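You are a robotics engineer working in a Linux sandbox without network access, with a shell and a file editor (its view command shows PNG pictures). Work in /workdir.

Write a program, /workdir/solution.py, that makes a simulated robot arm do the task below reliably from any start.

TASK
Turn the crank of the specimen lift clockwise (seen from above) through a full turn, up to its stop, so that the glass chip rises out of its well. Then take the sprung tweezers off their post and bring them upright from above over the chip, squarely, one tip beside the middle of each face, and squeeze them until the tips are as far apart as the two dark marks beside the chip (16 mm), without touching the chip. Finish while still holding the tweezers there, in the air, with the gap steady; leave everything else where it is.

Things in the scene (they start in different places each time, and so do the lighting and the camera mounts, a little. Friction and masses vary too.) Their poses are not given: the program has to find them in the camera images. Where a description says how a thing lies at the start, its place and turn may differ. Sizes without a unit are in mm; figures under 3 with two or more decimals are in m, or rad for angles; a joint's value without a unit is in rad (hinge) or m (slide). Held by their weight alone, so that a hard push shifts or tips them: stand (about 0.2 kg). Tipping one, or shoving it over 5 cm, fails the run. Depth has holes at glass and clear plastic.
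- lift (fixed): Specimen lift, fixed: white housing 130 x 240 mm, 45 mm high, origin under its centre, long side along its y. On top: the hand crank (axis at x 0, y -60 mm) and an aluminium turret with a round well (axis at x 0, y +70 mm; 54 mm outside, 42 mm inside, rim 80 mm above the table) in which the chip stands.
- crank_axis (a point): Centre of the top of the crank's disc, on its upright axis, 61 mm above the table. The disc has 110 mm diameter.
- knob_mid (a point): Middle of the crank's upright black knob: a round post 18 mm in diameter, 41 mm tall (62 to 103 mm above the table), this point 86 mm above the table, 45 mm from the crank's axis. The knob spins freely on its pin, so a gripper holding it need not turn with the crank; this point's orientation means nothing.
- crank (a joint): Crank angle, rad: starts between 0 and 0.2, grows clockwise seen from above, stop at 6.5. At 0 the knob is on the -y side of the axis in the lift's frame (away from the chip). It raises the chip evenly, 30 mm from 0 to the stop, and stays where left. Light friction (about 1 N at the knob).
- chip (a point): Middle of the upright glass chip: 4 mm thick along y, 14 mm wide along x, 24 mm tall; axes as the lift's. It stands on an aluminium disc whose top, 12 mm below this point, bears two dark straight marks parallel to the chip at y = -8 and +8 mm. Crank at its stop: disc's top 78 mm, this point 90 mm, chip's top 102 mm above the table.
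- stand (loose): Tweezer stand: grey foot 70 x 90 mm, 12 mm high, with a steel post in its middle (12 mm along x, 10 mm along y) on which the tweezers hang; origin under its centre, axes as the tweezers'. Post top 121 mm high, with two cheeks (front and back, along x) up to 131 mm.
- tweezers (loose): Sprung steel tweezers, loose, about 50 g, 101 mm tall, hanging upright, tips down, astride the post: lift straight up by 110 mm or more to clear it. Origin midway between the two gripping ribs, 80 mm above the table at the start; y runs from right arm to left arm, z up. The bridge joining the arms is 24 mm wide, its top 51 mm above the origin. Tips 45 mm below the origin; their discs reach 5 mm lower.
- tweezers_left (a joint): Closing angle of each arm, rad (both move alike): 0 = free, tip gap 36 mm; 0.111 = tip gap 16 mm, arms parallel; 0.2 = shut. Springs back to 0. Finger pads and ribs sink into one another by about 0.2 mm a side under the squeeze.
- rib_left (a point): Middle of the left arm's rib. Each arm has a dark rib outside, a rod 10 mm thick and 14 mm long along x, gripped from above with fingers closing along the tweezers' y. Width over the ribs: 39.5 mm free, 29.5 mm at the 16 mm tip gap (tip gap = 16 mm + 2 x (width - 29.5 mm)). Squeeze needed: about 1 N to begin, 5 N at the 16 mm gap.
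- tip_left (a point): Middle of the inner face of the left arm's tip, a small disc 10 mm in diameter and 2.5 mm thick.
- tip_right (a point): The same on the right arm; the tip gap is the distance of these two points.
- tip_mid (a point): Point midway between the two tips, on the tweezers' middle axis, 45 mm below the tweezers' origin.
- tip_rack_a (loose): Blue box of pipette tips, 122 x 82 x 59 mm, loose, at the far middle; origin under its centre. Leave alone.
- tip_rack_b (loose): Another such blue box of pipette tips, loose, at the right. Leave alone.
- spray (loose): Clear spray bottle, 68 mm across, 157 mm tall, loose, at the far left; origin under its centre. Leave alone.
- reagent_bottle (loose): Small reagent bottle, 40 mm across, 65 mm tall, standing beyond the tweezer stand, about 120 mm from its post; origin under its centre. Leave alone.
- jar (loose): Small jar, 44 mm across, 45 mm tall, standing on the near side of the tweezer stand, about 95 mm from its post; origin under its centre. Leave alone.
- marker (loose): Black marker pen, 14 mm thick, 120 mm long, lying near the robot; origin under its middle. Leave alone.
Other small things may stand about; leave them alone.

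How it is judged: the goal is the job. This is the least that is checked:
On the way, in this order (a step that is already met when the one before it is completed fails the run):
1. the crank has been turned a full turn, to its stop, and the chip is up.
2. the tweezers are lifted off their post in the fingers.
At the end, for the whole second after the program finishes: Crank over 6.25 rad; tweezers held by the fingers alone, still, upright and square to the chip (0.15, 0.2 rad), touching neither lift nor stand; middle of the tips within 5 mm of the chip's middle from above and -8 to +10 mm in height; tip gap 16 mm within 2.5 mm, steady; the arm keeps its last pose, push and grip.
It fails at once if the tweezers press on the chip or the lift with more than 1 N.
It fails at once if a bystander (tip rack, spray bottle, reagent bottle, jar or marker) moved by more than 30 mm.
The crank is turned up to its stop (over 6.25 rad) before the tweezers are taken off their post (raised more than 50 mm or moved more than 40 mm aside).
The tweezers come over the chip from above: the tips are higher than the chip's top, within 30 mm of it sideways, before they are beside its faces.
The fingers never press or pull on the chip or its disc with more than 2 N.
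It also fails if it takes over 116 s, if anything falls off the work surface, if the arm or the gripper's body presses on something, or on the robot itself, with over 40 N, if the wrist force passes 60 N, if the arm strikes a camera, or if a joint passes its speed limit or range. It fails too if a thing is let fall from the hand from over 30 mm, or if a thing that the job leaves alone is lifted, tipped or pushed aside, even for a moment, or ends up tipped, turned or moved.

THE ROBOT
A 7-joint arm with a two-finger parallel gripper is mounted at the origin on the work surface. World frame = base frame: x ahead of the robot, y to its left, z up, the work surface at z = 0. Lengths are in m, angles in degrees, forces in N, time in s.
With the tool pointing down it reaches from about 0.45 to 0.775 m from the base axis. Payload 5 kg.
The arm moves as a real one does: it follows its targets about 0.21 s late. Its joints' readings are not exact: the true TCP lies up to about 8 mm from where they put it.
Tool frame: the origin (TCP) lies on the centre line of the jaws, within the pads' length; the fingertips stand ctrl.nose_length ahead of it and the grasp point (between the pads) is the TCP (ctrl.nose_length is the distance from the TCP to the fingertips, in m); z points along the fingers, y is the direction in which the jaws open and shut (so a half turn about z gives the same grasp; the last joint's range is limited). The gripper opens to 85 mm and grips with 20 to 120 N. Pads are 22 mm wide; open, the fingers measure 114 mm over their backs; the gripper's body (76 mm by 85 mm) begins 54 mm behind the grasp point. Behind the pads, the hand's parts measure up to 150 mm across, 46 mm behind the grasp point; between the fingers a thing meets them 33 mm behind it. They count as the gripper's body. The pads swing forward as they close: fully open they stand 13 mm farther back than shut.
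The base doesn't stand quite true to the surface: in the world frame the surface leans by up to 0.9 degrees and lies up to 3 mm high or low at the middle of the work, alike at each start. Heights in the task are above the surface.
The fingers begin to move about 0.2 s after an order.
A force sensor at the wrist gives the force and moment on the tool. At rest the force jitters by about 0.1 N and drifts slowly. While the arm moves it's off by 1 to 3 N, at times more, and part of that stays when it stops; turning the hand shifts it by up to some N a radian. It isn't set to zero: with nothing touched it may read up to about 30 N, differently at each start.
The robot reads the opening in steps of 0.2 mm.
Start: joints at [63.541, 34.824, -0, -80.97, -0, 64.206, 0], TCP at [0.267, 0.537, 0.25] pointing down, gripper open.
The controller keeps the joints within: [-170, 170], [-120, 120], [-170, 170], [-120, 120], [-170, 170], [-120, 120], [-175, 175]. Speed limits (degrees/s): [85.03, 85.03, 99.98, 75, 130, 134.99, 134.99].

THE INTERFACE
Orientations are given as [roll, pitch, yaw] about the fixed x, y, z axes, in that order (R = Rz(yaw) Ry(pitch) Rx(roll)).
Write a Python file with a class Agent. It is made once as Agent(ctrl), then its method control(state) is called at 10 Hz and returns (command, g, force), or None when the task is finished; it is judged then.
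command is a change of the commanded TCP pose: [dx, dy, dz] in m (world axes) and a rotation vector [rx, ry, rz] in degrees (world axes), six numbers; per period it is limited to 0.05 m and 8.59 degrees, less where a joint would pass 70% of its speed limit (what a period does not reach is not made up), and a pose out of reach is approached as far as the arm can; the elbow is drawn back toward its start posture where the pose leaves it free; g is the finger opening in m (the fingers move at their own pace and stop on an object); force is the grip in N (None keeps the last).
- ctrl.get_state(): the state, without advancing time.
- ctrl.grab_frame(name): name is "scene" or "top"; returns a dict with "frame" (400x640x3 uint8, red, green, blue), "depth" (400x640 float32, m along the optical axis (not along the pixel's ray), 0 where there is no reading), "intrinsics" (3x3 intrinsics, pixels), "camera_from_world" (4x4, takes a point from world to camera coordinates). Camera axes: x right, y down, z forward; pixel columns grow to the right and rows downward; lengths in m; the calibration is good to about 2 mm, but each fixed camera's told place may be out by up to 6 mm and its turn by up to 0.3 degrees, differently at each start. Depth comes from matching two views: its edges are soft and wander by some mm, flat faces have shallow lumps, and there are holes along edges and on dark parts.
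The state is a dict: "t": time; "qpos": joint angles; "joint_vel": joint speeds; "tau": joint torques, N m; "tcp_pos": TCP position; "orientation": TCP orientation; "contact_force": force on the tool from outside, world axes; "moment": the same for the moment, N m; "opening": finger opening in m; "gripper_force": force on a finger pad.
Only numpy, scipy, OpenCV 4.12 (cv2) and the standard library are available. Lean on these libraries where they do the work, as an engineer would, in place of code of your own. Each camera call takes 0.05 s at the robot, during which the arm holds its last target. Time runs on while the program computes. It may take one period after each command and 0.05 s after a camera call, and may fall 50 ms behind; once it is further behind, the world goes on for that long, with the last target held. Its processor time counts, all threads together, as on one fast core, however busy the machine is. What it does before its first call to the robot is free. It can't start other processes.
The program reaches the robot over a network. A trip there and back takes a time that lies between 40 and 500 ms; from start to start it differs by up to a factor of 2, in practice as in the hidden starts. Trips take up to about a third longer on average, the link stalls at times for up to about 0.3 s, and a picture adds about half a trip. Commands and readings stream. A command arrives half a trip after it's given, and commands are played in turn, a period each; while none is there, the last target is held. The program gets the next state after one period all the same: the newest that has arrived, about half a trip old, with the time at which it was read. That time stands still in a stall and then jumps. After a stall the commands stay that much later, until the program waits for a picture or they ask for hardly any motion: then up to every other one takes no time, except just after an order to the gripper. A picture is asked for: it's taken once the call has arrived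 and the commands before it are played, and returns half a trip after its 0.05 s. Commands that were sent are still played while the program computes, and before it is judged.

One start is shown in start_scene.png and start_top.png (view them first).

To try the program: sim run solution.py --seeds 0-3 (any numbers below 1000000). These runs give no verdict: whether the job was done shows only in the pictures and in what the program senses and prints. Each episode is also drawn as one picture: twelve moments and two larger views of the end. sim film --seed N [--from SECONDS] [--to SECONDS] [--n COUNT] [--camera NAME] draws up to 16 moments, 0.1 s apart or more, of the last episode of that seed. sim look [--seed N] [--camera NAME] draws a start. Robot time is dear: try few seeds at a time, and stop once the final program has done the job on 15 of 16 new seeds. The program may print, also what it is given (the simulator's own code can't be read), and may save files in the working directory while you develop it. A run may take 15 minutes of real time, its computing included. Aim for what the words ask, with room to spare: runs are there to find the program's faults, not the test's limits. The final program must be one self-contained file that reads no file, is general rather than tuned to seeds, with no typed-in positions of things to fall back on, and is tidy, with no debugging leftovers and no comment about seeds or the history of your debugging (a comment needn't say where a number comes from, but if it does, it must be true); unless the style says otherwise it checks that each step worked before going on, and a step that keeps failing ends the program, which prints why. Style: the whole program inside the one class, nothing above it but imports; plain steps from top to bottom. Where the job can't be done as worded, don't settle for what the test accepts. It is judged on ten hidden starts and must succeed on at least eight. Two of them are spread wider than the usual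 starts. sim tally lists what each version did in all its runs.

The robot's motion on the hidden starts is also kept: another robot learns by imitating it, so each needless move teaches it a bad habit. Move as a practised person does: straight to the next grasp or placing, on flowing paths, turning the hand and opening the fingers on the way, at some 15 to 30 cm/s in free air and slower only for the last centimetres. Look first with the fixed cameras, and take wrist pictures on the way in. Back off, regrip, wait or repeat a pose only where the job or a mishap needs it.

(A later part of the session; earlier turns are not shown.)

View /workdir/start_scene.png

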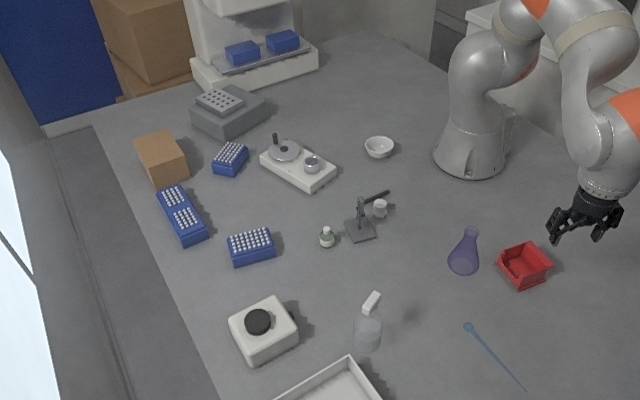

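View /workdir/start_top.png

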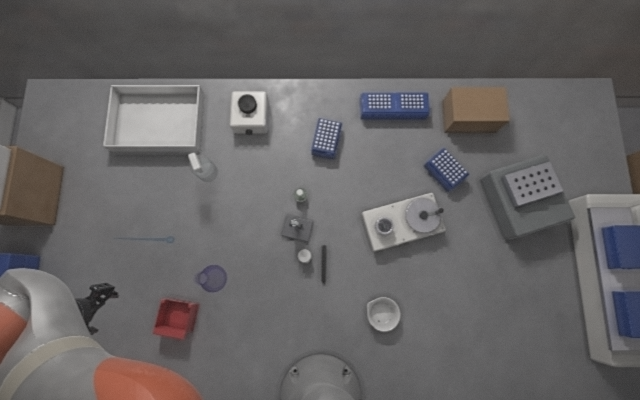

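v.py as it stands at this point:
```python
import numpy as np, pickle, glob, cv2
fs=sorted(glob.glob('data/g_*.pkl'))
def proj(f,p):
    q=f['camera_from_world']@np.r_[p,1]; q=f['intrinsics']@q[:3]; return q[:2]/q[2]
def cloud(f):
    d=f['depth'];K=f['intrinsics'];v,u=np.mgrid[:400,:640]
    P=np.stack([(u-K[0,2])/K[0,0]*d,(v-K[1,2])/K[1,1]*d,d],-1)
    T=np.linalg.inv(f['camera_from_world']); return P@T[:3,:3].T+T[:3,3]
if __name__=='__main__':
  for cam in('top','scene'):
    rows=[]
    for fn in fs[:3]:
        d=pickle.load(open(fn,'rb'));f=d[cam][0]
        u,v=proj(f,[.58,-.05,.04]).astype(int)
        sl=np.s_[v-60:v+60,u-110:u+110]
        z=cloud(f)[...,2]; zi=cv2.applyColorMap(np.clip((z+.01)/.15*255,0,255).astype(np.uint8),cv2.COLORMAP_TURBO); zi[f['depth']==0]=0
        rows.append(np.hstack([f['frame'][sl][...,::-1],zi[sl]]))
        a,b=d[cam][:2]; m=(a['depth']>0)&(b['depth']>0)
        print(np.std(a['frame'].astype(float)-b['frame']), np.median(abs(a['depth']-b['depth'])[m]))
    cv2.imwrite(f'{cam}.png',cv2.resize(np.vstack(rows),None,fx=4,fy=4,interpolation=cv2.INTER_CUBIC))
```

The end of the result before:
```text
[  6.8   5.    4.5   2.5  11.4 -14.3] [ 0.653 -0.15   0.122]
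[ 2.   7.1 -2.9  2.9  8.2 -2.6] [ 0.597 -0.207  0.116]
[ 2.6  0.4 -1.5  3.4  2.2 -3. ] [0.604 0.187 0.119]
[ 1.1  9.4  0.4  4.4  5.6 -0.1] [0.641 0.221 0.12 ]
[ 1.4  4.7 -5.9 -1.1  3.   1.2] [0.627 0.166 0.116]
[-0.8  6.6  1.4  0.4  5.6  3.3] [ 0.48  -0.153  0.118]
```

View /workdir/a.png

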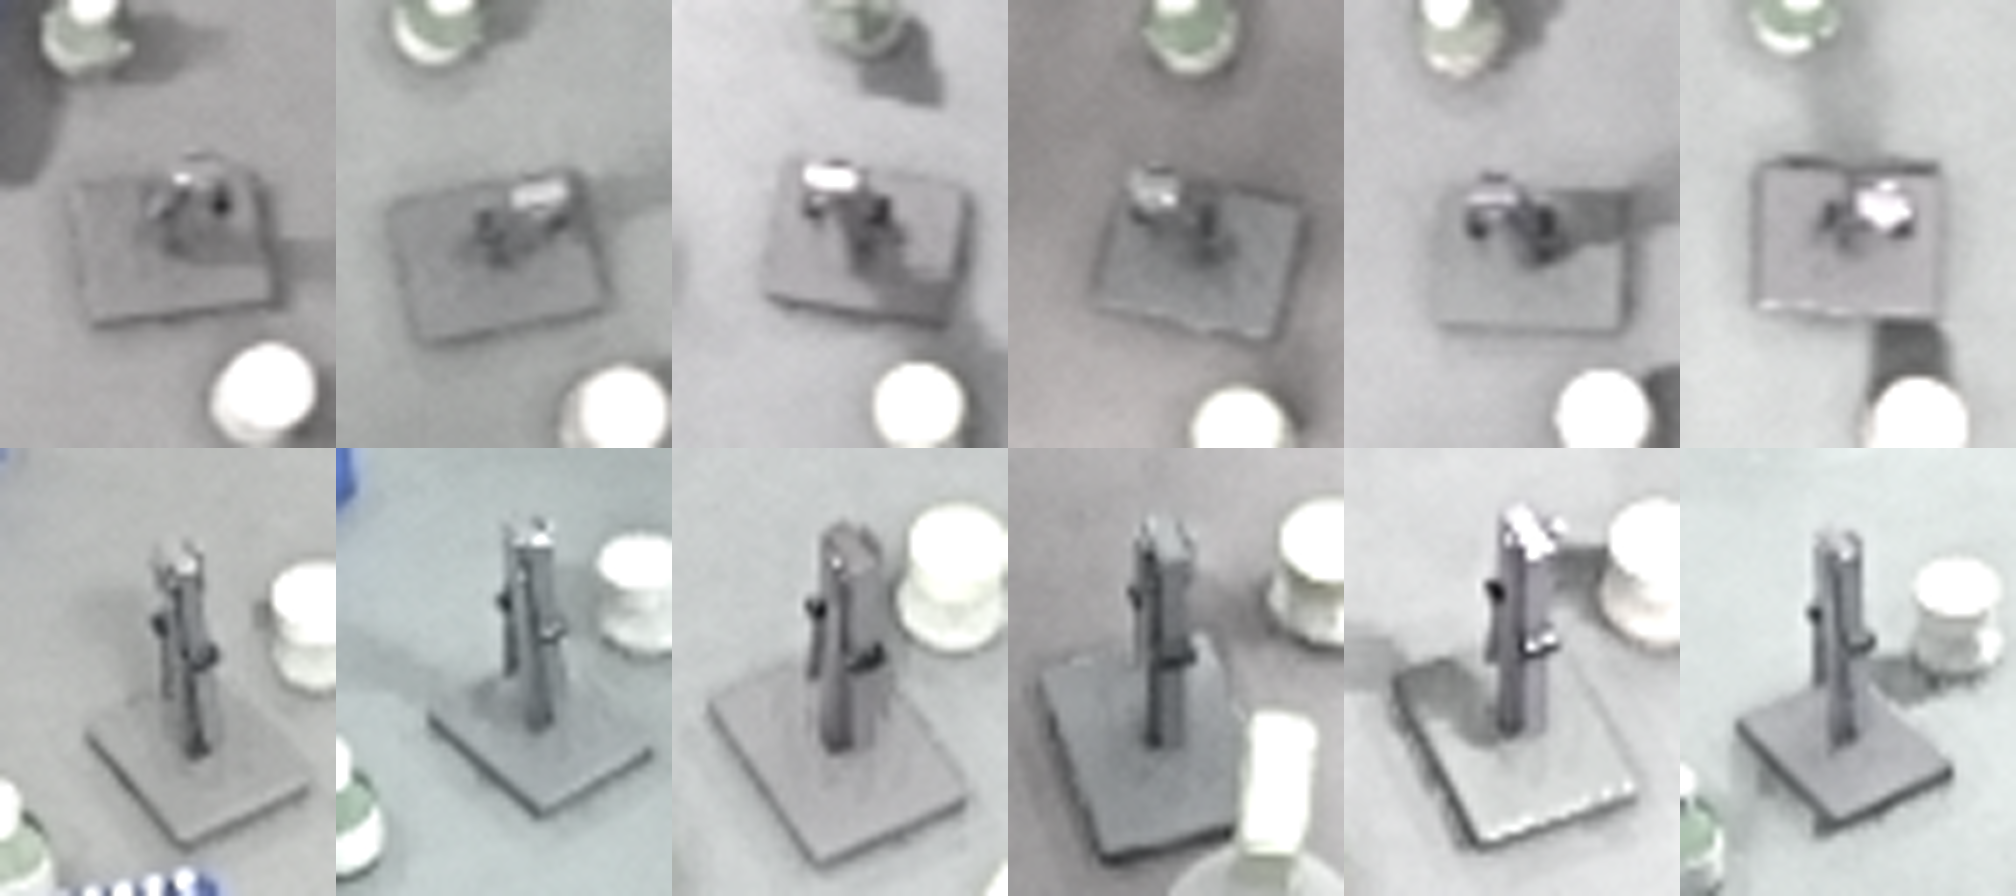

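```bash
cd /workdir; cat > per.py <<'E'
import numpy as np, cv2
from scipy import ndimage, optimize
class Per:
    @staticmethod
    def rot(a):
        c,s=np.cos(a),np.sin(a); return np.array([[c,-s,0],[s,c,0],[0,0,1.]])
    @staticmethod
    def project(view,pts):
        T=view['camera_from_world']
        q=(pts@T[:3,:3].T+T[:3,3])@view['intrinsics'].T
        return q[...,:2]/q[...,2:]
    @staticmethod
    def cloud(view):
        d,K=view['depth'],view['intrinsics']
        v,u=np.nonzero(d>0); z=d[v,u]
        T=np.linalg.inv(view['camera_from_world'])
        return np.c_[(u-K[0,2])/K[0,0]*z,(v-K[1,2])/K[1,1]*z,z]@T[:3,:3].T+T[:3,3]
    @staticmethod
    def sample(img,uv):
        return ndimage.map_coordinates(img,[uv[...,1],uv[...,0]],order=1,mode='nearest')
    def table(self,P):
        q=P[(abs(P[:,0]-.55)<.25)&(abs(P[:,1])<.45)&(abs(P[:,2])<.04)][::3]
        A=np.c_[q[:,:2],np.ones(len(q))];k=np.ones(len(q),bool)
        for t in(.02,.012,.008,.008):
            c=np.linalg.lstsq(A[k],q[k,2],rcond=None)[0];k=abs(A@c-q[:,2])<t
        return c
    def height_map(self,P,plane):
        h=P[:,2]-P[:,:2]@plane[:2]-plane[2]
        ij=np.round((P[:,:2]-[.25,-.55])/.005).astype(int)
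        k=(ij>=0).all(1)&(ij<[130,220]).all(1)
        H=np.full((130,220),-1,np.float32); np.maximum.at(H,tuple(ij[k].T),h[k])
        return H
    def coarse_lift(self,H):
        known=(H>-1).astype(np.float32); Hc=np.clip(H,0,.1)*known
        g=np.stack(np.mgrid[-30:31,-30:31],-1)*.005
        best=(9,)
        for yaw in np.radians(np.arange(0,360,6)):
            x,y=np.moveaxis(g@self.rot(yaw)[:2,:2],-1,0)
            t=.045*((abs(x)<.065)&(abs(y)<.12)); t[np.hypot(x,y+.06)<.055]=.061; t[np.hypot(x,y-.07)<.027]=.072
            w=((abs(x)<.085)&(abs(y)<.14)).astype(np.float32); t=t.astype(np.float32)
            f=lambda a,b: cv2.filter2D(a,-1,b,borderType=cv2.BORDER_CONSTANT)
            n=f(known,w)
            cost=(f(Hc*Hc,w)-2*f(Hc,w*t)+f(known,w*t*t)+(w.sum()-n)*.02**2)/w.sum()
            i=np.unravel_index(cost.argmin(),cost.shape)
            if cost[i]<best[0]: best=(cost[i],np.array([.25+i[0]*.005,-.55+i[1]*.005,yaw]))
        return best
    def outline(self,hx,hy,z,step=.004):
        pts=[];nrm=[]
        for s in(-1,1):
            for t in np.arange(-hy+.006,hy-.0059,step): pts.append([s*hx,t,z]);nrm.append([s,0,0])
            for t in np.arange(-hx+.006,hx-.0059,step): pts.append([t,s*hy,z]);nrm.append([0,s,0])
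        return np.array(pts),np.array(nrm,float)
    def place(self,pose,pts):
        q=pts@self.rot(pose[2]).T; q[...,:2]+=pose[:2]
        q[...,2]+=q[...,:2]@self.plane[:2]+self.plane[2]
        return q
    def edge_score(self,view,pose,pts,nrm,cap,d=.0025):
        a,b=self.sample(view['log'],self.project(view,self.place(pose,np.stack([pts-d*nrm,pts+d*nrm]))))
        return np.tanh((a-b)/cap).mean()
    def fit(self,view,pose,pts,nrm,cap,span,yaws):
        c=[pose+[x,y,a] for x in span for y in span for a in yaws]
        p=max(c,key=lambda p:self.edge_score(view,p,pts[::2],nrm[::2],cap,.004))
        s=np.array([.001,.001,.02])
        r=optimize.minimize(lambda x:-self.edge_score(view,p+x*s,pts,nrm,cap),np.zeros(3),method='Nelder-Mead',options=dict(initial_simplex=np.r_[np.zeros((1,3)),np.eye(3)],xatol=.03,fatol=1e-4))
        return p+r.x*s,-r.fun
    def prep(self,view):
        view['log']=cv2.GaussianBlur(np.log(view['frame'].astype(np.float32).mean(2)+5),(0,0),.6); return view
E
cat > t1.py <<'E'
from v import *
from per import *
import time
p=Per();rows=[]
for fn in fs:
    d=pickle.load(open(fn,'rb'));top=p.prep(d['top'][0]);sc=p.prep(d['scene'][0])
    t=time.time()
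    P=p.cloud(top);p.plane=p.table(P);H=p.height_map(P,p.plane);c,L=p.coarse_lift(H)
    t1=time.time()-t
    m=(abs(P[:,0]-.55)<.15)&(abs(P[:,1])<.3)&(P[:,2]>.112)&(P[:,2]<.135);S=np.r_[np.median(P[m,:2],0),0]
    print('coarse',np.sqrt(c),L,S,t1)
    res={}
    for n,v in(('top',top),('scene',sc)):
      for k in range(2):
        v=p.prep(d[n][k])
        p.plane=np.array([.002*1,.006,-.001])
        l,s1=p.fit(v,L,*p.outline(.065,.12,.045),.5,np.arange(-3,4)*.005,np.arange(-2,3)*.04)
        s,s2=p.fit(v,S+np.r_[(l-L)[:2],0],*p.outline(.035,.045,.012,.002),.15,np.arange(-3,4)*.004,np.arange(-6,7)*.1)
        print(n,(l*[1e3,1e3,57.3]).round(1),round(s1,2),(s*[1e3,1e3,57.3]).round(1),round(s2,2),'rel',((s-l)*[1e3,1e3,57.3]).round(1))
    print(time.time()-t)
E
python3 t1.py
```

```text
coarse 0.010394188 [0.545      0.205      5.96902604] [ 0.65251374 -0.14972121  0.        ] 0.37598609924316406
top [544.1 200.8 343.6] 0.59 [ 658.2 -150.8    3.4] 0.35 rel [ 114.1 -351.6 -340.2]
top [544.1 200.8 343.6] 0.59 [ 658.5 -150.7    4.2] 0.36 rel [ 114.3 -351.5 -339.4]
scene [541.7 213.2 343.7] 0.48 [ 648.2 -135.8    0. ] 0.35 rel [ 106.5 -349.  -343.6]
scene [541.7 213.2 343.7] 0.48 [ 6.487e+02 -1.361e+02 -6.000e-01] 0.35 rel [ 107.  -349.3 -344.3]
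0.5677869319915771
coarse 0.0108678825 [0.53       0.13       5.96902604] [ 0.59699923 -0.20539613  0.        ] 0.3404052257537842
top [529.3 127.3 340.5] 0.59 [ 595.9 -205.3   11.8] 0.07 rel [  66.6 -332.6 -328.7]
top [529.2 127.2 340.5] 0.59 [ 596.4 -205.3   13. ] 0.06 rel [  67.2 -332.5 -327.5]
scene [518.5 128.4 340.6] 0.4 [ 580.2 -206.5    9. ] 0.28 rel [  61.7 -334.8 -331.6]
scene [518.5 128.4 340.7] 0.4 [ 579.4 -206.5    7.8] 0.28 rel [  61.  -334.9 -332.9]
0.532219409942627
coarse 0.011651392 [ 0.585      -0.215       0.10471976] [0.60330232 0.18621413 0.        ] 0.3421616554260254
top [ 585.9 -213.7    3.1] 0.5 [608.8 187.5  -1.7] 0.21 rel [ 22.9 401.2  -4.8]
top [ 585.8 -213.7    3.1] 0.5 [608.9 185.3  -1.1] 0.22 rel [ 23.  399.1  -4.2]
scene [ 590.8 -207.4    3.3] 0.23 [608.6 190.1  -4.5] 0.21 rel [ 17.8 397.5  -7.8]
scene [ 590.7 -207.4    3.3] 0.23 [608.8 190.1  -4. ] 0.2 rel [ 18.1 397.5  -7.3]
0.5281064510345459
coarse 0.010586678 [ 0.605      -0.18        0.31415927] [0.63957484 0.220029   0.        ] 0.3332099914550781
top [ 602.4 -181.2   18. ] 0.6 [636.9 220.4 -14.9] 0.4 rel [ 34.5 401.6 -32.9]
top [ 602.4 -181.1   18. ] 0.6 [636.9 220.2 -14.6] 0.38 rel [ 34.5 401.4 -32.5]
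scene [ 616.3 -181.7   17.7] 0.36 [646.3 217.6 -12.6] 0.36 rel [ 30.1 399.3 -30.3]
scene [ 616.2 -181.6   17.7] 0.36 [646.4 217.5 -12.8] 0.37 rel [ 30.2 399.1 -30.5]
0.5233578681945801
coarse 0.012003528 [ 0.44      -0.24       6.0737458] [0.62639962 0.16549613 0.        ] 0.3406558036804199
top [ 438.7 -236.9  351.3] 0.62 [626.6 167.9  -4. ] 0.1 rel [ 188.   404.8 -355.3]
top [ 438.7 -236.9  351.3] 0.62 [627.1 167.9  -2.1] 0.11 rel [ 188.4  404.8 -353.5]
scene [ 444.3 -242.   351.4] 0.39 [625.1 164.5 -10.4] 0.37 rel [ 180.8  406.5 -361.8]
scene [ 444.3 -242.   351.4] 0.39 [625.1 164.6 -10.1] 0.36 rel [ 180.9  406.6 -361.4]
0.5359940528869629
coarse 0.0102238 [0.51       0.155      5.96902604] [ 0.47955028 -0.15330494  0.        ] 0.3465604782104492
top [506.3 153.3 342.9] 0.58 [ 480.5 -159.4    0.7] 0.36 rel [ -25.9 -312.7 -342.2]
top [506.3 153.3 342.9] 0.58 [ 480.5 -159.4    0.6] 0.35 rel [ -25.8 -312.7 -342.3]
scene [508.9 155.7 343.2] 0.41 [ 4.825e+02 -1.547e+02  1.000e-01] 0.39 rel [ -26.3 -310.4 -343.1]
scene [508.9 155.6 343.2] 0.41 [ 482.5 -155.6    1.2] 0.4 rel [ -26.4 -311.2 -342. ]
0.5349962711334229
```

```bash
cd /workdir; cat > exp1_body.py <<'E'
import pickle
from scipy.spatial.transform import Rotation
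class Agent(Per):
    def __init__(s, ctrl):
        s.ctrl=ctrl; s.st=ctrl.get_state(); s.log=[]; s.pics=[]; s.marks={}
        s.cmd=np.r_[s.st['tcp_pos'],np.radians(s.st['orientation'][2])]; s.g=.085; s.F=20
        s.job=s.run()
    def control(s,st):
        s.st=st
        try: tgt=next(s.job)
        except StopIteration:
            pickle.dump(dict(log=s.log,pics=s.pics,marks=s.marks),open('data/e1_%d.pkl'%(s.marks['L'][0]*1e4),'wb')); return None
        d=tgt-s.cmd; s.cmd=tgt.copy(); s.log.append((st,tgt.copy(),s.g))
        return np.r_[d[:3],0,0,np.degrees(d[3])],s.g,s.F
    def move(s,to,v=.2):
        a=s.cmd.copy(); to=np.array(to); n=int(max(4,np.linalg.norm((to-a)*[1,1,1,.25])/v*15))
        for t in np.arange(1,n+1)/n: yield a+(to-a)*t*t*(3-2*t)
    def wait(s,n):
        for _ in range(n): yield s.cmd
    def snap(s,name,cams=('scene',)):
        for c in cams:
            f=s.ctrl.grab_frame(c); s.pics.append((name,c,f,s.ctrl.get_state(),s.cmd.copy()))
    def touch(s,name,d,v=.0004,n=70):
        yield from s.wait(7)
        f0=s.st['contact_force'].copy(); i=len(s.log); a=s.cmd.copy()
        for k in range(n):
            yield s.cmd+np.r_[np.array(d)*v,0]
            if -(s.st['contact_force']-f0)@d>4: break
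        yield from s.wait(5)
        s.marks[name]=(i,len(s.log),d)
        print(name,s.st['tcp_pos'].round(4),s.cmd.round(4),(s.st['contact_force']-f0).round(1))
        yield from s.move(s.cmd-np.r_[np.array(d)*.012,0])
    def run(s):
        s.snap('start',('top','scene'))
        top,sc=[s.prep(dict(p[2])) for p in s.pics]
        P=s.cloud(top);s.plane=s.table(P);c,L=s.coarse_lift(s.height_map(P,s.plane))
        m=(abs(P[:,0]-.55)<.15)&(abs(P[:,1])<.3)&(P[:,2]>.112)&(P[:,2]<.135);S=np.r_[np.median(P[m,:2],0),0]
        s.plane=np.array([.002,.006,-.001])
        L=np.mean([s.fit(v,L,*s.outline(.065,.12,.045),.5,np.arange(-3,4)*.005,np.arange(-2,3)*.04)[0] for v in(top,sc)],0)
        S=s.fit(top,S,*s.outline(.035,.045,.012,.002),.15,np.arange(-3,4)*.004,np.arange(-6,7)*.1)[0]
        L[2]=(L[2]+np.pi)%(2*np.pi)-np.pi
        s.marks['L']=L;s.marks['S']=S; print(L,S)
        at=lambda P,x,y,z,a=0: np.r_[s.place(P,np.array([[x,y,z+.019]]))[0],P[2]+a]
        s.g=.05
        yield from s.move(at(S,0,0,.2)); yield from s.move(at(S,0,0,.15)); yield from s.wait(5); s.snap('stand',('scene','top'))
        yield from s.move(at(S,0,0,.2))
        yield from s.move(at(L,0,-.105,.16)); yield from s.move(at(L,0,-.105,.12)); yield from s.wait(5); s.snap('knob',('scene','top'))
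        s.g=.03
        yield from s.move(at(L,0,.07,.13)); yield from s.wait(5); s.snap('chip',('scene','top'))
        s.g=0
        yield from s.move(at(L,0,-.04,.13)); yield from s.move(at(L,0,-.035,.076))
        yield from s.touch('z',np.array([0,0,-1.])); s.snap('disc')
        R=s.rot(L[2])
        yield from s.move(at(L,0,-.035,.11)); yield from s.move(at(L,0,.122,.11)); yield from s.move(at(L,0,.122,.066))
        yield from s.touch('y',-R[:,1],.0005); s.snap('ty')
        yield from s.move(at(L,-.053,.125,.066)); yield from s.move(at(L,-.053,.07,.066))
        yield from s.touch('x',R[:,0],.0005); s.snap('tx')
        yield from s.move(at(L,-.053,.07,.13))
E
cat per.py exp1_body.py > exp1.py; sim run exp1.py --seeds 0-1; ls pics
```

```text
seed 0: stopped at 24.37 s: the force at the wrist passed 60 N (24.37 s, 0.48 s of it while the program computed)
  peaks (forces smoothed over 0.04 s; joint_speed as a share of its limit): {'wrist_N': 60.67, 'joint_speed': 0.27}
  printed:
    [ 0.52387189  0.12779878 -0.339524  ] [ 0.59582739 -0.20526317  0.21793416]
seed 1: stopped at 24.17 s: the force at the wrist passed 60 N (24.17 s, 0.48 s of it while the program computed)
  peaks (forces smoothed over 0.04 s; joint_speed as a share of its limit): {'wrist_N': 60.27, 'joint_speed': 0.35}
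  printed:
    [ 0.60929649 -0.18145491  0.31090269] [ 0.63690612  0.2203877  -0.25989517]
seed 0 drawn, picture: /workdir/pics/film_8_0.png
seed 1 drawn, picture: /workdir/pics/film_8_1.png
2 run
film_8_0.png
film_8_1.png
```

View /workdir/pics/film_8_0.png

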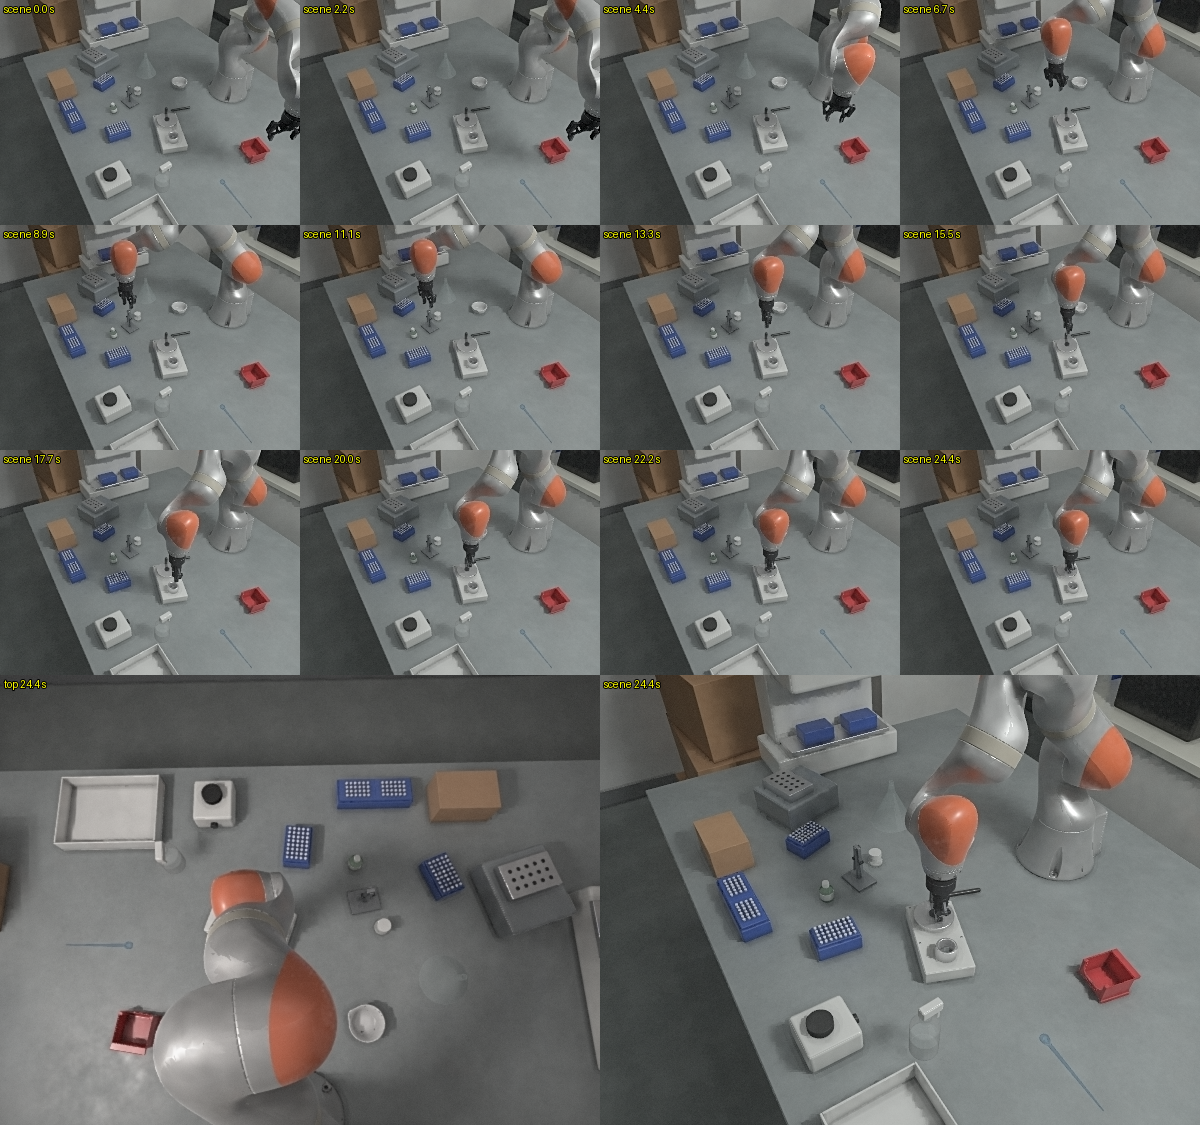

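```bash
cd /workdir; python3 - <<'E'
s=open('exp1_body.py').read()
s=s.replace("""            pickle.dump(dict(log=s.log,pics=s.pics,marks=s.marks),open('data/e1_%d.pkl'%(s.marks['L'][0]*1e4),'wb')); return None
""","""            s.save(); return None
        if np.linalg.norm(st['contact_force']-(s.log[0][0] if s.log else st)['contact_force'])>35: s.save()
""")
s=s.replace("    def move(","""    def save(s): pickle.dump(dict(log=s.log,pics=s.pics,marks=s.marks),open('data/e1_%d.pkl'%(s.marks['L'][0]*1e3),'wb'))
    def move(""")
s=s.replace("v=.0004,n=70","v=.00012,n=200").replace(",.0005)",",.00018)").replace("@d>4","@d>3").replace("yield from s.wait(5)\n        s.marks","yield from s.wait(1)\n        s.marks")
s=s.replace("        yield from s.move(s.cmd-np.r_[np.array(d)*.012,0])","        yield from s.move(s.cmd-np.r_[np.array(d)*.003,0]);yield from s.wait(5)\n        s.marks[name]=(i,len(s.log),d);s.save()")
s=s.replace("-.035,.076","-.035,.072").replace(".122,",".120,").replace("-.053","-.049")
open('exp1_body.py','w').write(s)
E
cat per.py exp1_body.py > exp1.py; sim run exp1.py --seeds 0-1
```

```text
seed 0: ran (55.58 s, 0.48 s of it while the program computed)
  peaks (forces smoothed over 0.04 s; joint_speed as a share of its limit): {'wrist_N': 27.65, 'joint_speed': 0.31}
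  printed:
    [ 0.52387189  0.12779878 -0.339524  ] [ 0.59582739 -0.20526317  0.21793416]
    z [0.5122 0.0948 0.0841] [ 0.5122  0.0948  0.0832 -0.3395] [-2.  -0.7  8.5]
    y [0.5608 0.2323 0.0866] [ 0.5603  0.2309  0.0866 -0.3395] [ 2.3  5.3 -1.9]
    x [0.5179 0.2041 0.0862] [ 0.5193  0.2036  0.0863 -0.3395] [-5.2  2.4  3.8]
seed 1: ran (57.72 s, 0.48 s of it while the program computed)
  peaks (forces smoothed over 0.04 s; joint_speed as a share of its limit): {'wrist_N': 15.98, 'joint_speed': 0.39}
  printed:
    [ 0.60929649 -0.18145491  0.31090269] [ 0.63690612  0.2203877  -0.25989517]
    z [ 0.62   -0.2148  0.0839] [ 0.62   -0.2148  0.0831  0.3109] [-0.2 -0.2  5.7]
    y [ 0.5799 -0.09    0.0847] [ 0.5804 -0.0914  0.0847  0.3109] [-1.5  4.4  2.5]
    x [ 0.5507 -0.1268  0.0843] [ 0.552  -0.1263  0.0843  0.3109] [-5.6 -1.5  2.5]
seed 0 drawn, picture: /workdir/pics/film_10_0.png
seed 1 drawn, picture: /workdir/pics/film_10_1.png
2 run
```

```bash
cd /workdir; cat > t2.py <<'E'
from v import *
np.set_printoptions(suppress=True,linewidth=150)
rows=[]
for fn in sorted(glob.glob('data/e1_*')):
    d=pickle.load(open(fn,'rb'))
    for n in 'zyx':
        i,j,dr=d['marks'][n];f0=d['log'][i][0]['contact_force'];p0=d['log'][i][1][:3]
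        print(n)
        for st,c,g in d['log'][j-24:j:1 if n!='x' else 2]: print(round(st['t'],2),round((c[:3]-p0)@dr*1e3,2),round((st['tcp_pos']-p0)@dr*1e3,2),(st['contact_force']-f0).round(1),round(st['opening'],4),round(st['gripper_force'],1))
    r=[]
    for name,cam,f,st,cmd in d['pics']:
        print(name,cam,((st['tcp_pos']-cmd[:3])*1e3).round(2),st['opening'])
        if cam=='scene' and name!='start' and name!='tx':
            p=st['tcp_pos'];u,v=proj(f,p).astype(int)
            im=cv2.resize(np.clip(f['frame'][v-50:v+30,u-28:u+28,::-1]*1.6,0,255).astype(np.uint8),None,fx=7,fy=7,interpolation=cv2.INTER_CUBIC)
            r.append(im)
    rows.append(np.hstack(r))
cv2.imwrite('a.png',np.vstack(rows))
E
python3 t2.py
```

View /workdir/a.png

```text
z
25.78 6.72 5.74 [-0.  -0.2  0.7] 0.0 0.0
25.97 6.84 5.96 [-0.2 -0.4  0.8] 0.0 0.0
26.07 6.96 6.08 [-0.1 -0.4  0.9] 0.0 0.0
26.18 7.08 6.22 [-0.1 -0.4  0.7] 0.0 0.0
26.28 7.2 6.31 [-0.2 -0.3  0.7] 0.0 0.0
26.4 7.32 6.43 [-0.1 -0.5  0.7] 0.0 0.0
26.5 7.44 6.54 [-0.2 -0.5  0.7] 0.0 0.0
26.6 7.56 6.66 [-0.3 -0.5  0.7] 0.0 0.0
26.68 7.68 6.74 [-0.3 -0.4  0.5] 0.0 0.0
26.77 7.8 6.86 [-0.3 -0.6  0.4] 0.0 0.0
26.83 7.92 6.93 [-0.3 -0.6  0.5] 0.0 0.0
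26.92 8.04 7.03 [-0.2 -0.6  0.4] 0.0 0.0
26.92 8.16 7.03 [-0.2 -0.6  0.4] 0.0 0.0
27.1 8.28 7.25 [ 0.1 -0.5  0.3] 0.0 0.0
27.27 8.28 7.38 [-1.2 -0.5  5.6] 0.0 2.6
27.37 7.81 7.42 [-2.  -0.7  8.5] 0.0 4.1
27.43 6.78 7.46 [-2.3 -0.9 11.8] 0.0 5.7
27.53 5.75 7.51 [-3.  -1.1 16.2] 0.0 7.8
27.68 5.28 7.57 [-4.1 -1.3 21.7] 0.0 10.7
27.77 5.28 7.61 [-4.7 -1.5 25.3] 0.0 12.5
27.87 5.28 7.63 [-5.3 -1.8 27.9] 0.0 13.8
28.0 5.28 7.56 [-4.1 -1.7 20.7] 0.0 10.2
28.1 5.28 7.33 [ 0.6 -1.4  2.4] 0.0 0.9
28.2 5.28 6.77 [-0.4 -0.3  0.1] 0.0 0.0
y
36.24 8.1 6.75 [ 0.  -0.6  0.1] 0.0 0.0
36.33 8.28 6.92 [ 0.  -0.5  0.2] 0.0 0.0
36.42 8.46 7.07 [-0.2 -0.3 -0. ] 0.0 0.0
36.52 8.64 7.23 [ 0.2 -0.5 -0.1] 0.0 0.0
36.62 8.82 7.39 [-0.2 -0.4 -0.1] 0.0 0.0
36.73 9.0 7.58 [-0.1 -0.4 -0.1] 0.0 0.0
36.84 9.18 7.87 [-0.1 -0.6  0.2] 0.0 0.0
36.91 9.36 8.02 [ 0.3 -0.4 -0.1] 0.0 0.0
37.01 9.54 8.22 [ 0.3 -0.4  0. ] 0.0 0.0
37.08 9.72 8.35 [ 0.  -0.6 -0. ] 0.0 0.0
37.18 9.9 8.52 [ 0.1 -0.5  0.1] 0.0 0.0
37.27 10.08 8.64 [0.4 0.1 0. ] -0.0 0.4
37.38 10.26 8.72 [ 0.9  1.1 -0.2] -0.0 0.9
37.47 10.44 8.8 [ 1.2  2.2 -0.7] -0.0 1.5
37.64 10.44 8.93 [ 1.9  4.1 -1.6] -0.0 2.6
37.73 9.97 9.0 [ 2.3  5.3 -1.9] -0.0 3.2
37.83 8.94 9.07 [ 2.8  6.6 -2.4] -0.0 3.9
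37.89 7.91 9.11 [ 3.2  7.3 -2.6] -0.0 4.3
37.99 7.44 9.18 [ 3.7  8.7 -3.4] -0.0 4.9
38.13 7.44 9.27 [ 4.1 10.4 -4.1] -0.0 5.9
38.22 7.44 9.31 [ 4.6 11.  -4.5] -0.0 6.3
38.3 7.44 9.28 [ 4.6 10.8 -4.6] -0.0 6.1
38.45 7.44 8.99 [ 2.2  6.  -2.4] -0.0 3.5
38.54 7.44 8.69 [ 0.5  1.2 -0.6] -0.0 0.9
x
50.23 16.92 15.51 [0.6 0.5 0.1] 0.0 0.0
50.45 17.28 15.91 [ 0.8  0.5 -0.1] 0.0 0.0
50.65 17.64 16.27 [ 0.6  0.6 -0.1] 0.0 0.0
50.73 18.0 16.42 [0.6 0.5 0.1] 0.0 0.0
51.05 18.36 16.99 [0.4 0.5 0. ] 0.0 0.0
51.16 18.72 17.19 [ 0.4  0.3 -0.1] 0.0 0.0
51.44 19.08 17.68 [-0.3  0.9  0.1] 0.0 0.5
51.61 19.26 17.75 [-3.3  1.9  2.5] 0.0 2.0
51.84 17.76 17.84 [-7.9  3.   5.7] 0.0 4.4
52.02 16.26 17.92 [-11.2   3.9   8.4] 0.0 6.1
52.12 16.26 17.95 [-13.3   4.6  10. ] 0.0 7.2
52.44 16.26 17.87 [-10.2   4.    7.6] 0.0 5.7
start top [ 0. -0. -0.] 0.085293
start scene [ 0. -0. -0.] 0.085293
stand scene [-0.   -0.01  0.05] 0.050058
stand top [-0. -0. -0.] 0.050058
knob scene [ 0.   -0.    0.04] 0.050058
knob top [ 0. -0. -0.] 0.050058
chip scene [-0.01 -0.02 -0.  ] 0.029889
chip top [-0. -0. -0.] 0.029889
disc scene [-0. -0. -0.] 0.0
ty scene [-0. -0. -0.] 0.0
tx scene [-0. -0. -0.] 0.0
z
24.48 5.16 4.19 [ 0.5 -0.8  2.1] 0.0 0.0
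24.62 5.28 4.36 [ 0.6 -0.7  2. ] 0.0 0.0
24.72 5.4 4.48 [ 0.6 -0.5  2.2] 0.0 0.0
24.83 5.52 4.62 [ 0.5 -0.6  2.2] 0.0 0.0
24.91 5.64 4.71 [ 0.6 -0.8  2.1] 0.0 0.0
25.01 5.76 4.83 [ 0.8 -0.8  2.2] 0.0 0.0
25.12 5.88 4.97 [ 0.8 -0.7  2.2] 0.0 0.0
25.23 6.0 5.09 [ 0.6 -0.7  2.3] 0.0 0.0
25.31 6.12 5.19 [ 0.8 -0.7  2.3] 0.0 0.0
25.41 6.24 5.31 [ 0.7 -0.7  2.2] 0.0 0.0
25.52 6.36 5.45 [ 0.7 -0.7  2.1] 0.0 0.0
25.63 6.48 5.58 [ 0.7 -0.8  2.2] 0.0 0.0
25.73 6.6 5.7 [ 0.9 -0.7  2.1] 0.0 0.0
25.82 6.72 5.8 [ 0.7 -0.6  2.2] 0.0 0.0
25.92 6.72 5.88 [ 0.1 -0.4  4.5] -0.0 1.2
25.97 6.25 5.9 [-0.2 -0.2  5.7] -0.0 1.8
26.07 5.22 5.94 [-0.6 -0.1  8.1] -0.0 3.0
26.1 4.19 5.95 [-0.7  0.   8.7] -0.0 3.3
26.2 3.72 5.99 [-1.1  0.5 10.9] -0.0 4.4
26.36 3.72 6.04 [-1.5  1.  14.4] -0.0 6.2
26.44 3.72 6.07 [-1.9  1.2 16.4] 0.0 7.2
26.5 3.72 6.09 [-2.1  1.4 17.4] 0.0 7.7
26.6 3.72 6.08 [-2.   1.3 16.8] 0.0 7.4
26.8 3.72 5.68 [ 0.4 -1.1  2. ] 0.0 0.0
y
42.88 22.86 21.59 [-0.2 -0.8  1.3] 0.0 0.0
42.98 23.04 21.76 [-0.  -0.7  1.4] 0.0 0.0
43.06 23.22 21.92 [-0.2 -0.8  1.3] 0.0 0.0
43.16 23.4 22.1 [-0.2 -0.7  1.4] 0.0 0.0
43.26 23.58 22.27 [-0.2 -0.5  1.2] 0.0 0.0
43.37 23.76 22.46 [-0.1 -0.6  1.5] 0.0 0.0
43.47 23.94 22.64 [-0.1 -0.5  1.3] 0.0 0.0
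43.52 24.12 22.74 [-0.  -0.5  1.3] 0.0 0.0
43.62 24.3 22.9 [ 0.2 -0.6  1.2] 0.0 0.0
43.76 24.48 23.11 [ 0.1 -0.7  1.2] 0.0 0.0
43.84 24.66 23.3 [ 0.3 -0.5  1.2] 0.0 0.0
43.93 24.84 23.47 [-0.  -0.1  1.4] -0.0 0.4
44.02 25.02 23.56 [-0.3  1.1  1.8] -0.0 1.0
44.12 25.2 23.64 [-0.7  2.3  2.1] -0.0 1.6
44.25 25.2 23.71 [-1.2  3.4  2.2] -0.0 2.2
44.35 24.73 23.77 [-1.5  4.4  2.5] -0.0 2.7
44.48 23.7 23.86 [-2.   5.9  3. ] -0.0 3.5
44.57 22.67 23.92 [-2.3  6.9  3.4] -0.0 4.1
44.67 22.2 23.99 [-2.9  8.2  3.6] -0.0 4.8
44.69 22.2 24.01 [-3.   8.5  3.6] -0.0 5.0
44.77 22.2 24.06 [-3.3  9.5  3.9] -0.0 5.5
44.87 22.2 24.11 [-3.7 10.5  4.4] -0.0 6.1
45.03 22.2 23.99 [-3.   9.5  4. ] -0.0 5.5
45.16 22.2 23.68 [-1.   3.7  2.7] -0.0 2.4
x
52.37 8.82 7.4 [ 0.1  0.3 -0.6] 0.0 0.0
52.58 9.18 7.79 [-0.2  0.  -0.6] 0.0 0.0
52.62 9.54 7.85 [-0.1  0.  -0.4] 0.0 0.0
52.91 9.9 8.38 [-0.2  0.4 -0.5] 0.0 0.0
53.08 10.26 8.66 [-0.4  0.3 -0.5] 0.0 0.0
53.26 10.62 9.04 [-0.1  0.4 -0.5] 0.0 0.0
53.57 10.98 9.58 [-1.1  0.1 -0.3] 0.0 0.5
53.76 11.16 9.71 [-4.3 -0.8  1.5] 0.0 2.0
53.96 9.66 9.82 [-7.2 -2.   3.5] -0.0 3.6
54.18 8.16 10.02 [-9.6 -1.8  3.5] -0.0 4.0
54.37 8.16 10.12 [-12.   -2.5   5.1] -0.0 5.0
54.56 8.16 9.99 [-8.5 -1.9  2.9] -0.0 3.7
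start top [-0.  0.  0.] 0.085293
start scene [0. 0. 0.] 0.085293
stand scene [-0.   -0.    0.05] 0.050058
stand top [-0.  0.  0.] 0.050058
knob scene [-0.   -0.    0.01] 0.050058
knob top [-0.  0. -0.] 0.050058
chip scene [ 0.   -0.01  0.  ] 0.029889
chip top [-0.  0. -0.] 0.029889
disc scene [-0.  0. -0.] 0.0
ty scene [-0.   -0.01  0.  ] 0.0
tx scene [-0.01  0.   -0.  ] 0.0
```

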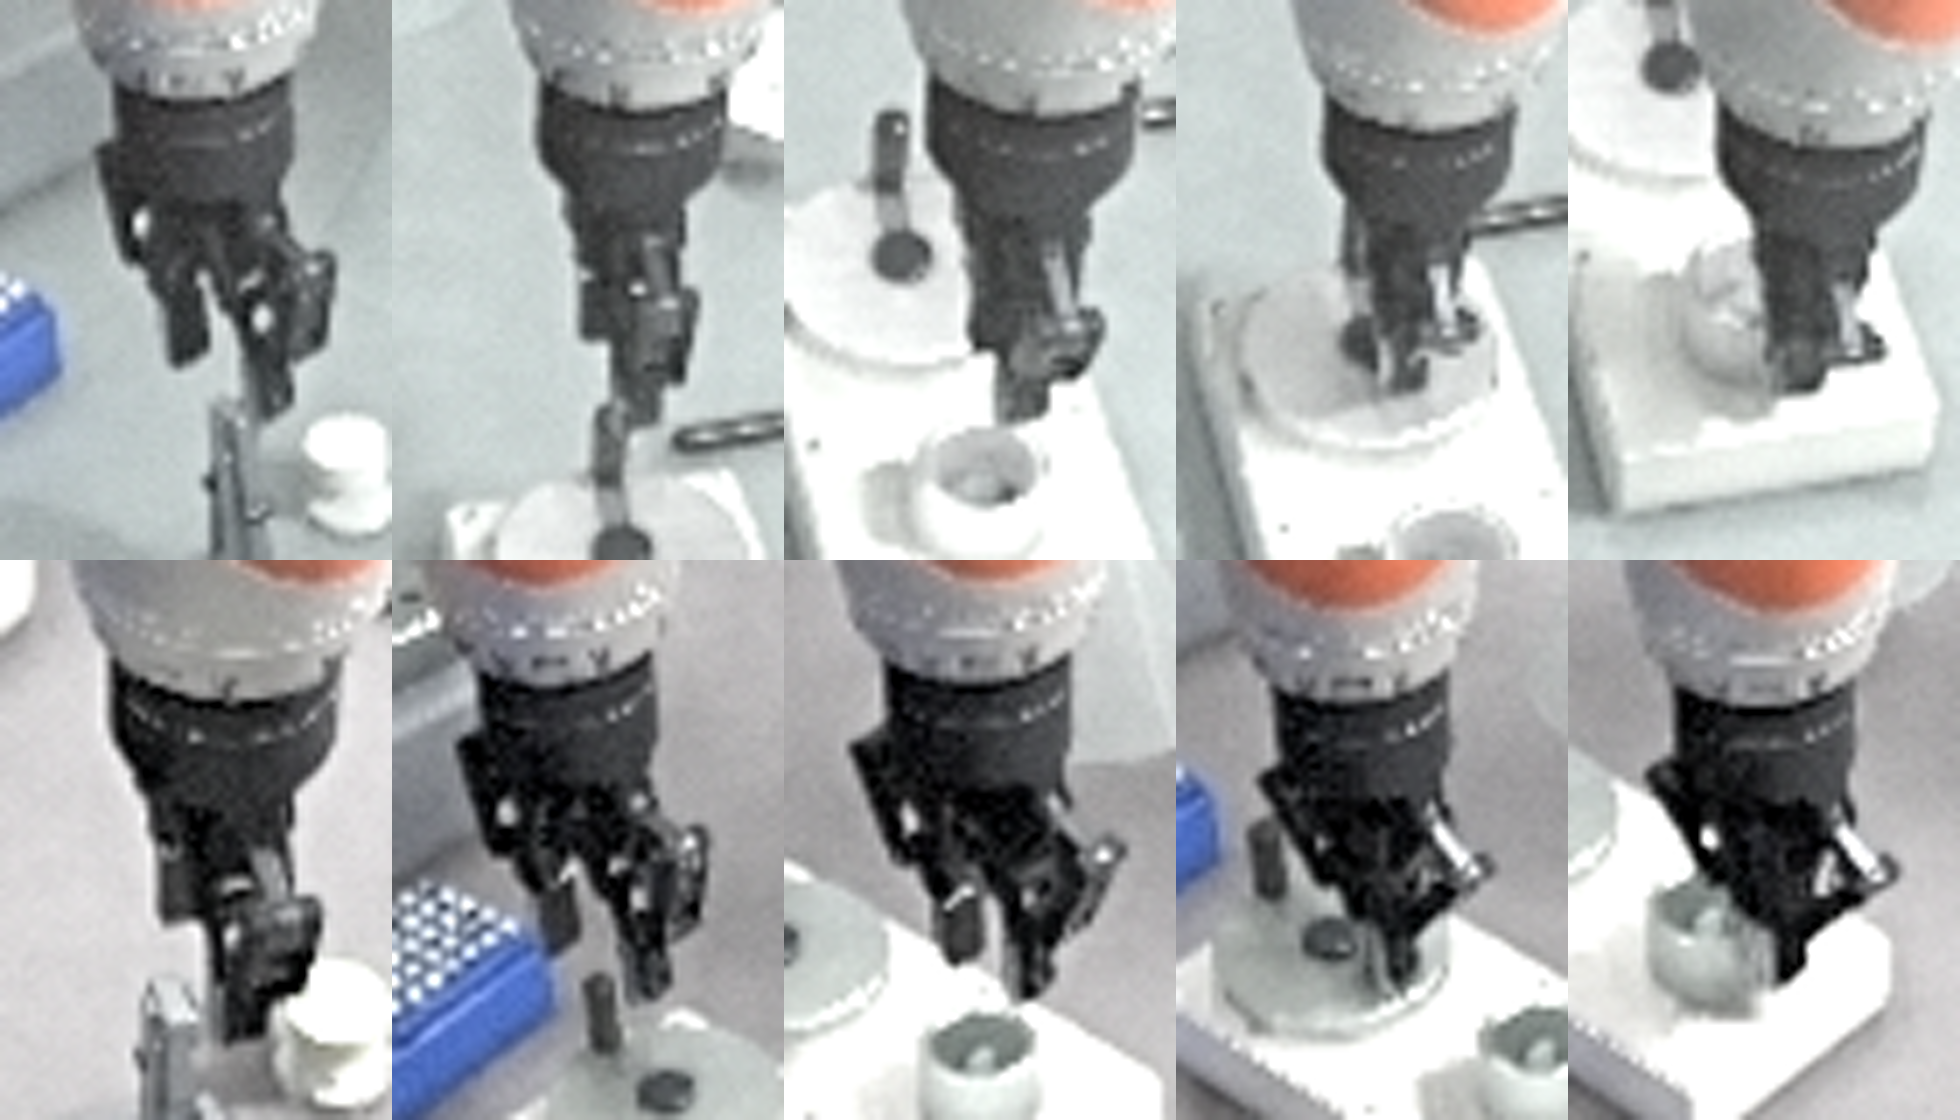

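```bash
cd /workdir; python3 - <<'E'
s=open('exp1_body.py').read()
i=s.index("        s.g=.05\n")
s=s[:i].replace("e1_","e2_")+'''        s.g=.054
        yield from s.move(at(S,0,0,.2)); yield from s.move(at(S,0,0,.15)); yield from s.wait(5); s.snap('stand')
        yield from s.move(at(S,0,0,.2))
        yield from s.move(at(L,0,-.105,.16)); yield from s.move(at(L,0,-.105,.12)); yield from s.wait(5); s.snap('knob')
        yield from s.move(at(L,0,0,.2))
        for a in np.radians([-60,-40,-20,0,20,40,60,90,120]):
            yield from s.move(np.r_[.47,-.02,.2,a]); yield from s.wait(4); s.snap('yaw')
        s.g=0
        R=s.rot(L[2])
        yield from s.move(at(L,-.045,.02,.13)); yield from s.move(at(L,-.045,.02,.056))
        yield from s.touch('z',np.array([0,0,-1.])); s.snap('disc')
        yield from s.move(at(L,-.09,.02,.07)); yield from s.move(at(L,-.09,.02,.036))
        yield from s.touch('x',R[:,0],.0002); s.snap('tx')
        yield from s.move(at(L,-.09,.02,.13));yield from s.move(at(L,0,.146,.13,np.pi/2)); yield from s.move(at(L,0,.146,.036,np.pi/2))
        yield from s.touch('y',-R[:,1],.0002); s.snap('ty')
'''
open('exp2_body.py','w').write(s)
E
cat per.py exp2_body.py > exp2.py; sim run exp2.py --seeds 2-4
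```

```text
seed 2: ran (75.25 s, 0.47 s of it while the program computed)
  peaks (forces smoothed over 0.04 s; joint_speed as a share of its limit): {'wrist_N': 21.22, 'joint_speed': 0.35}
  printed:
    [ 0.54290215  0.20701339 -0.28559899] [ 0.65819815 -0.1507808   0.05954588]
    z [0.5054 0.2389 0.0691] [ 0.5054  0.2389  0.0685 -0.2856] [-2.3 -0.6  8.7]
    x [0.4771 0.2472 0.0564] [ 0.4783  0.2468  0.0564 -0.2856] [-5.9  1.9  4. ]
    y [0.5778 0.326  0.0573] [0.5774 0.3246 0.0573 1.2852] [ 2.5  7.1 -3. ]
seed 3: ran (76.37 s, 0.47 s of it while the program computed)
  peaks (forces smoothed over 0.04 s; joint_speed as a share of its limit): {'wrist_N': 28.81, 'joint_speed': 0.32}
  printed:
    [ 0.58830591 -0.21055915  0.05580536] [ 0.60886659  0.18564617 -0.02003115]
    z [ 0.5423 -0.1931  0.0671] [ 0.5423 -0.1931  0.0662  0.0558] [-1.2 -0.5  7.4]
    x [ 0.5106 -0.1949  0.0538] [ 0.5123 -0.1948  0.0538  0.0558] [-7.1 -0.6  7. ]
    y [ 0.5812 -0.0841  0.0548] [ 0.5813 -0.0858  0.0548  1.6266] [-0.8  4.7  2.8]
seed 4: ran (76.06 s, 0.47 s of it while the program computed)
  peaks (forces smoothed over 0.04 s; joint_speed as a share of its limit): {'wrist_N': 32.02, 'joint_speed': 0.35}
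  printed:
    [ 0.50758673  0.15448944 -0.29593471] [ 0.48047081 -0.15937402  0.01258336]
    z [0.4704 0.1868 0.0683] [ 0.4704  0.1867  0.0675 -0.2959] [-2.1 -0.5  8.9]
    x [0.4486 0.1934 0.056 ] [ 0.4499  0.193   0.0561 -0.2959] [-5.1  2.6  4.4]
    y [0.5466 0.2824 0.0569] [0.5461 0.2809 0.0569 1.2749] [ 2.5  5.1 -2.3]
seed 2 drawn, picture: /workdir/pics/film_13_2.png
seed 3 drawn, picture: /workdir/pics/film_13_3.png
seed 4 drawn, picture: /workdir/pics/film_13_4.png
3 run
```

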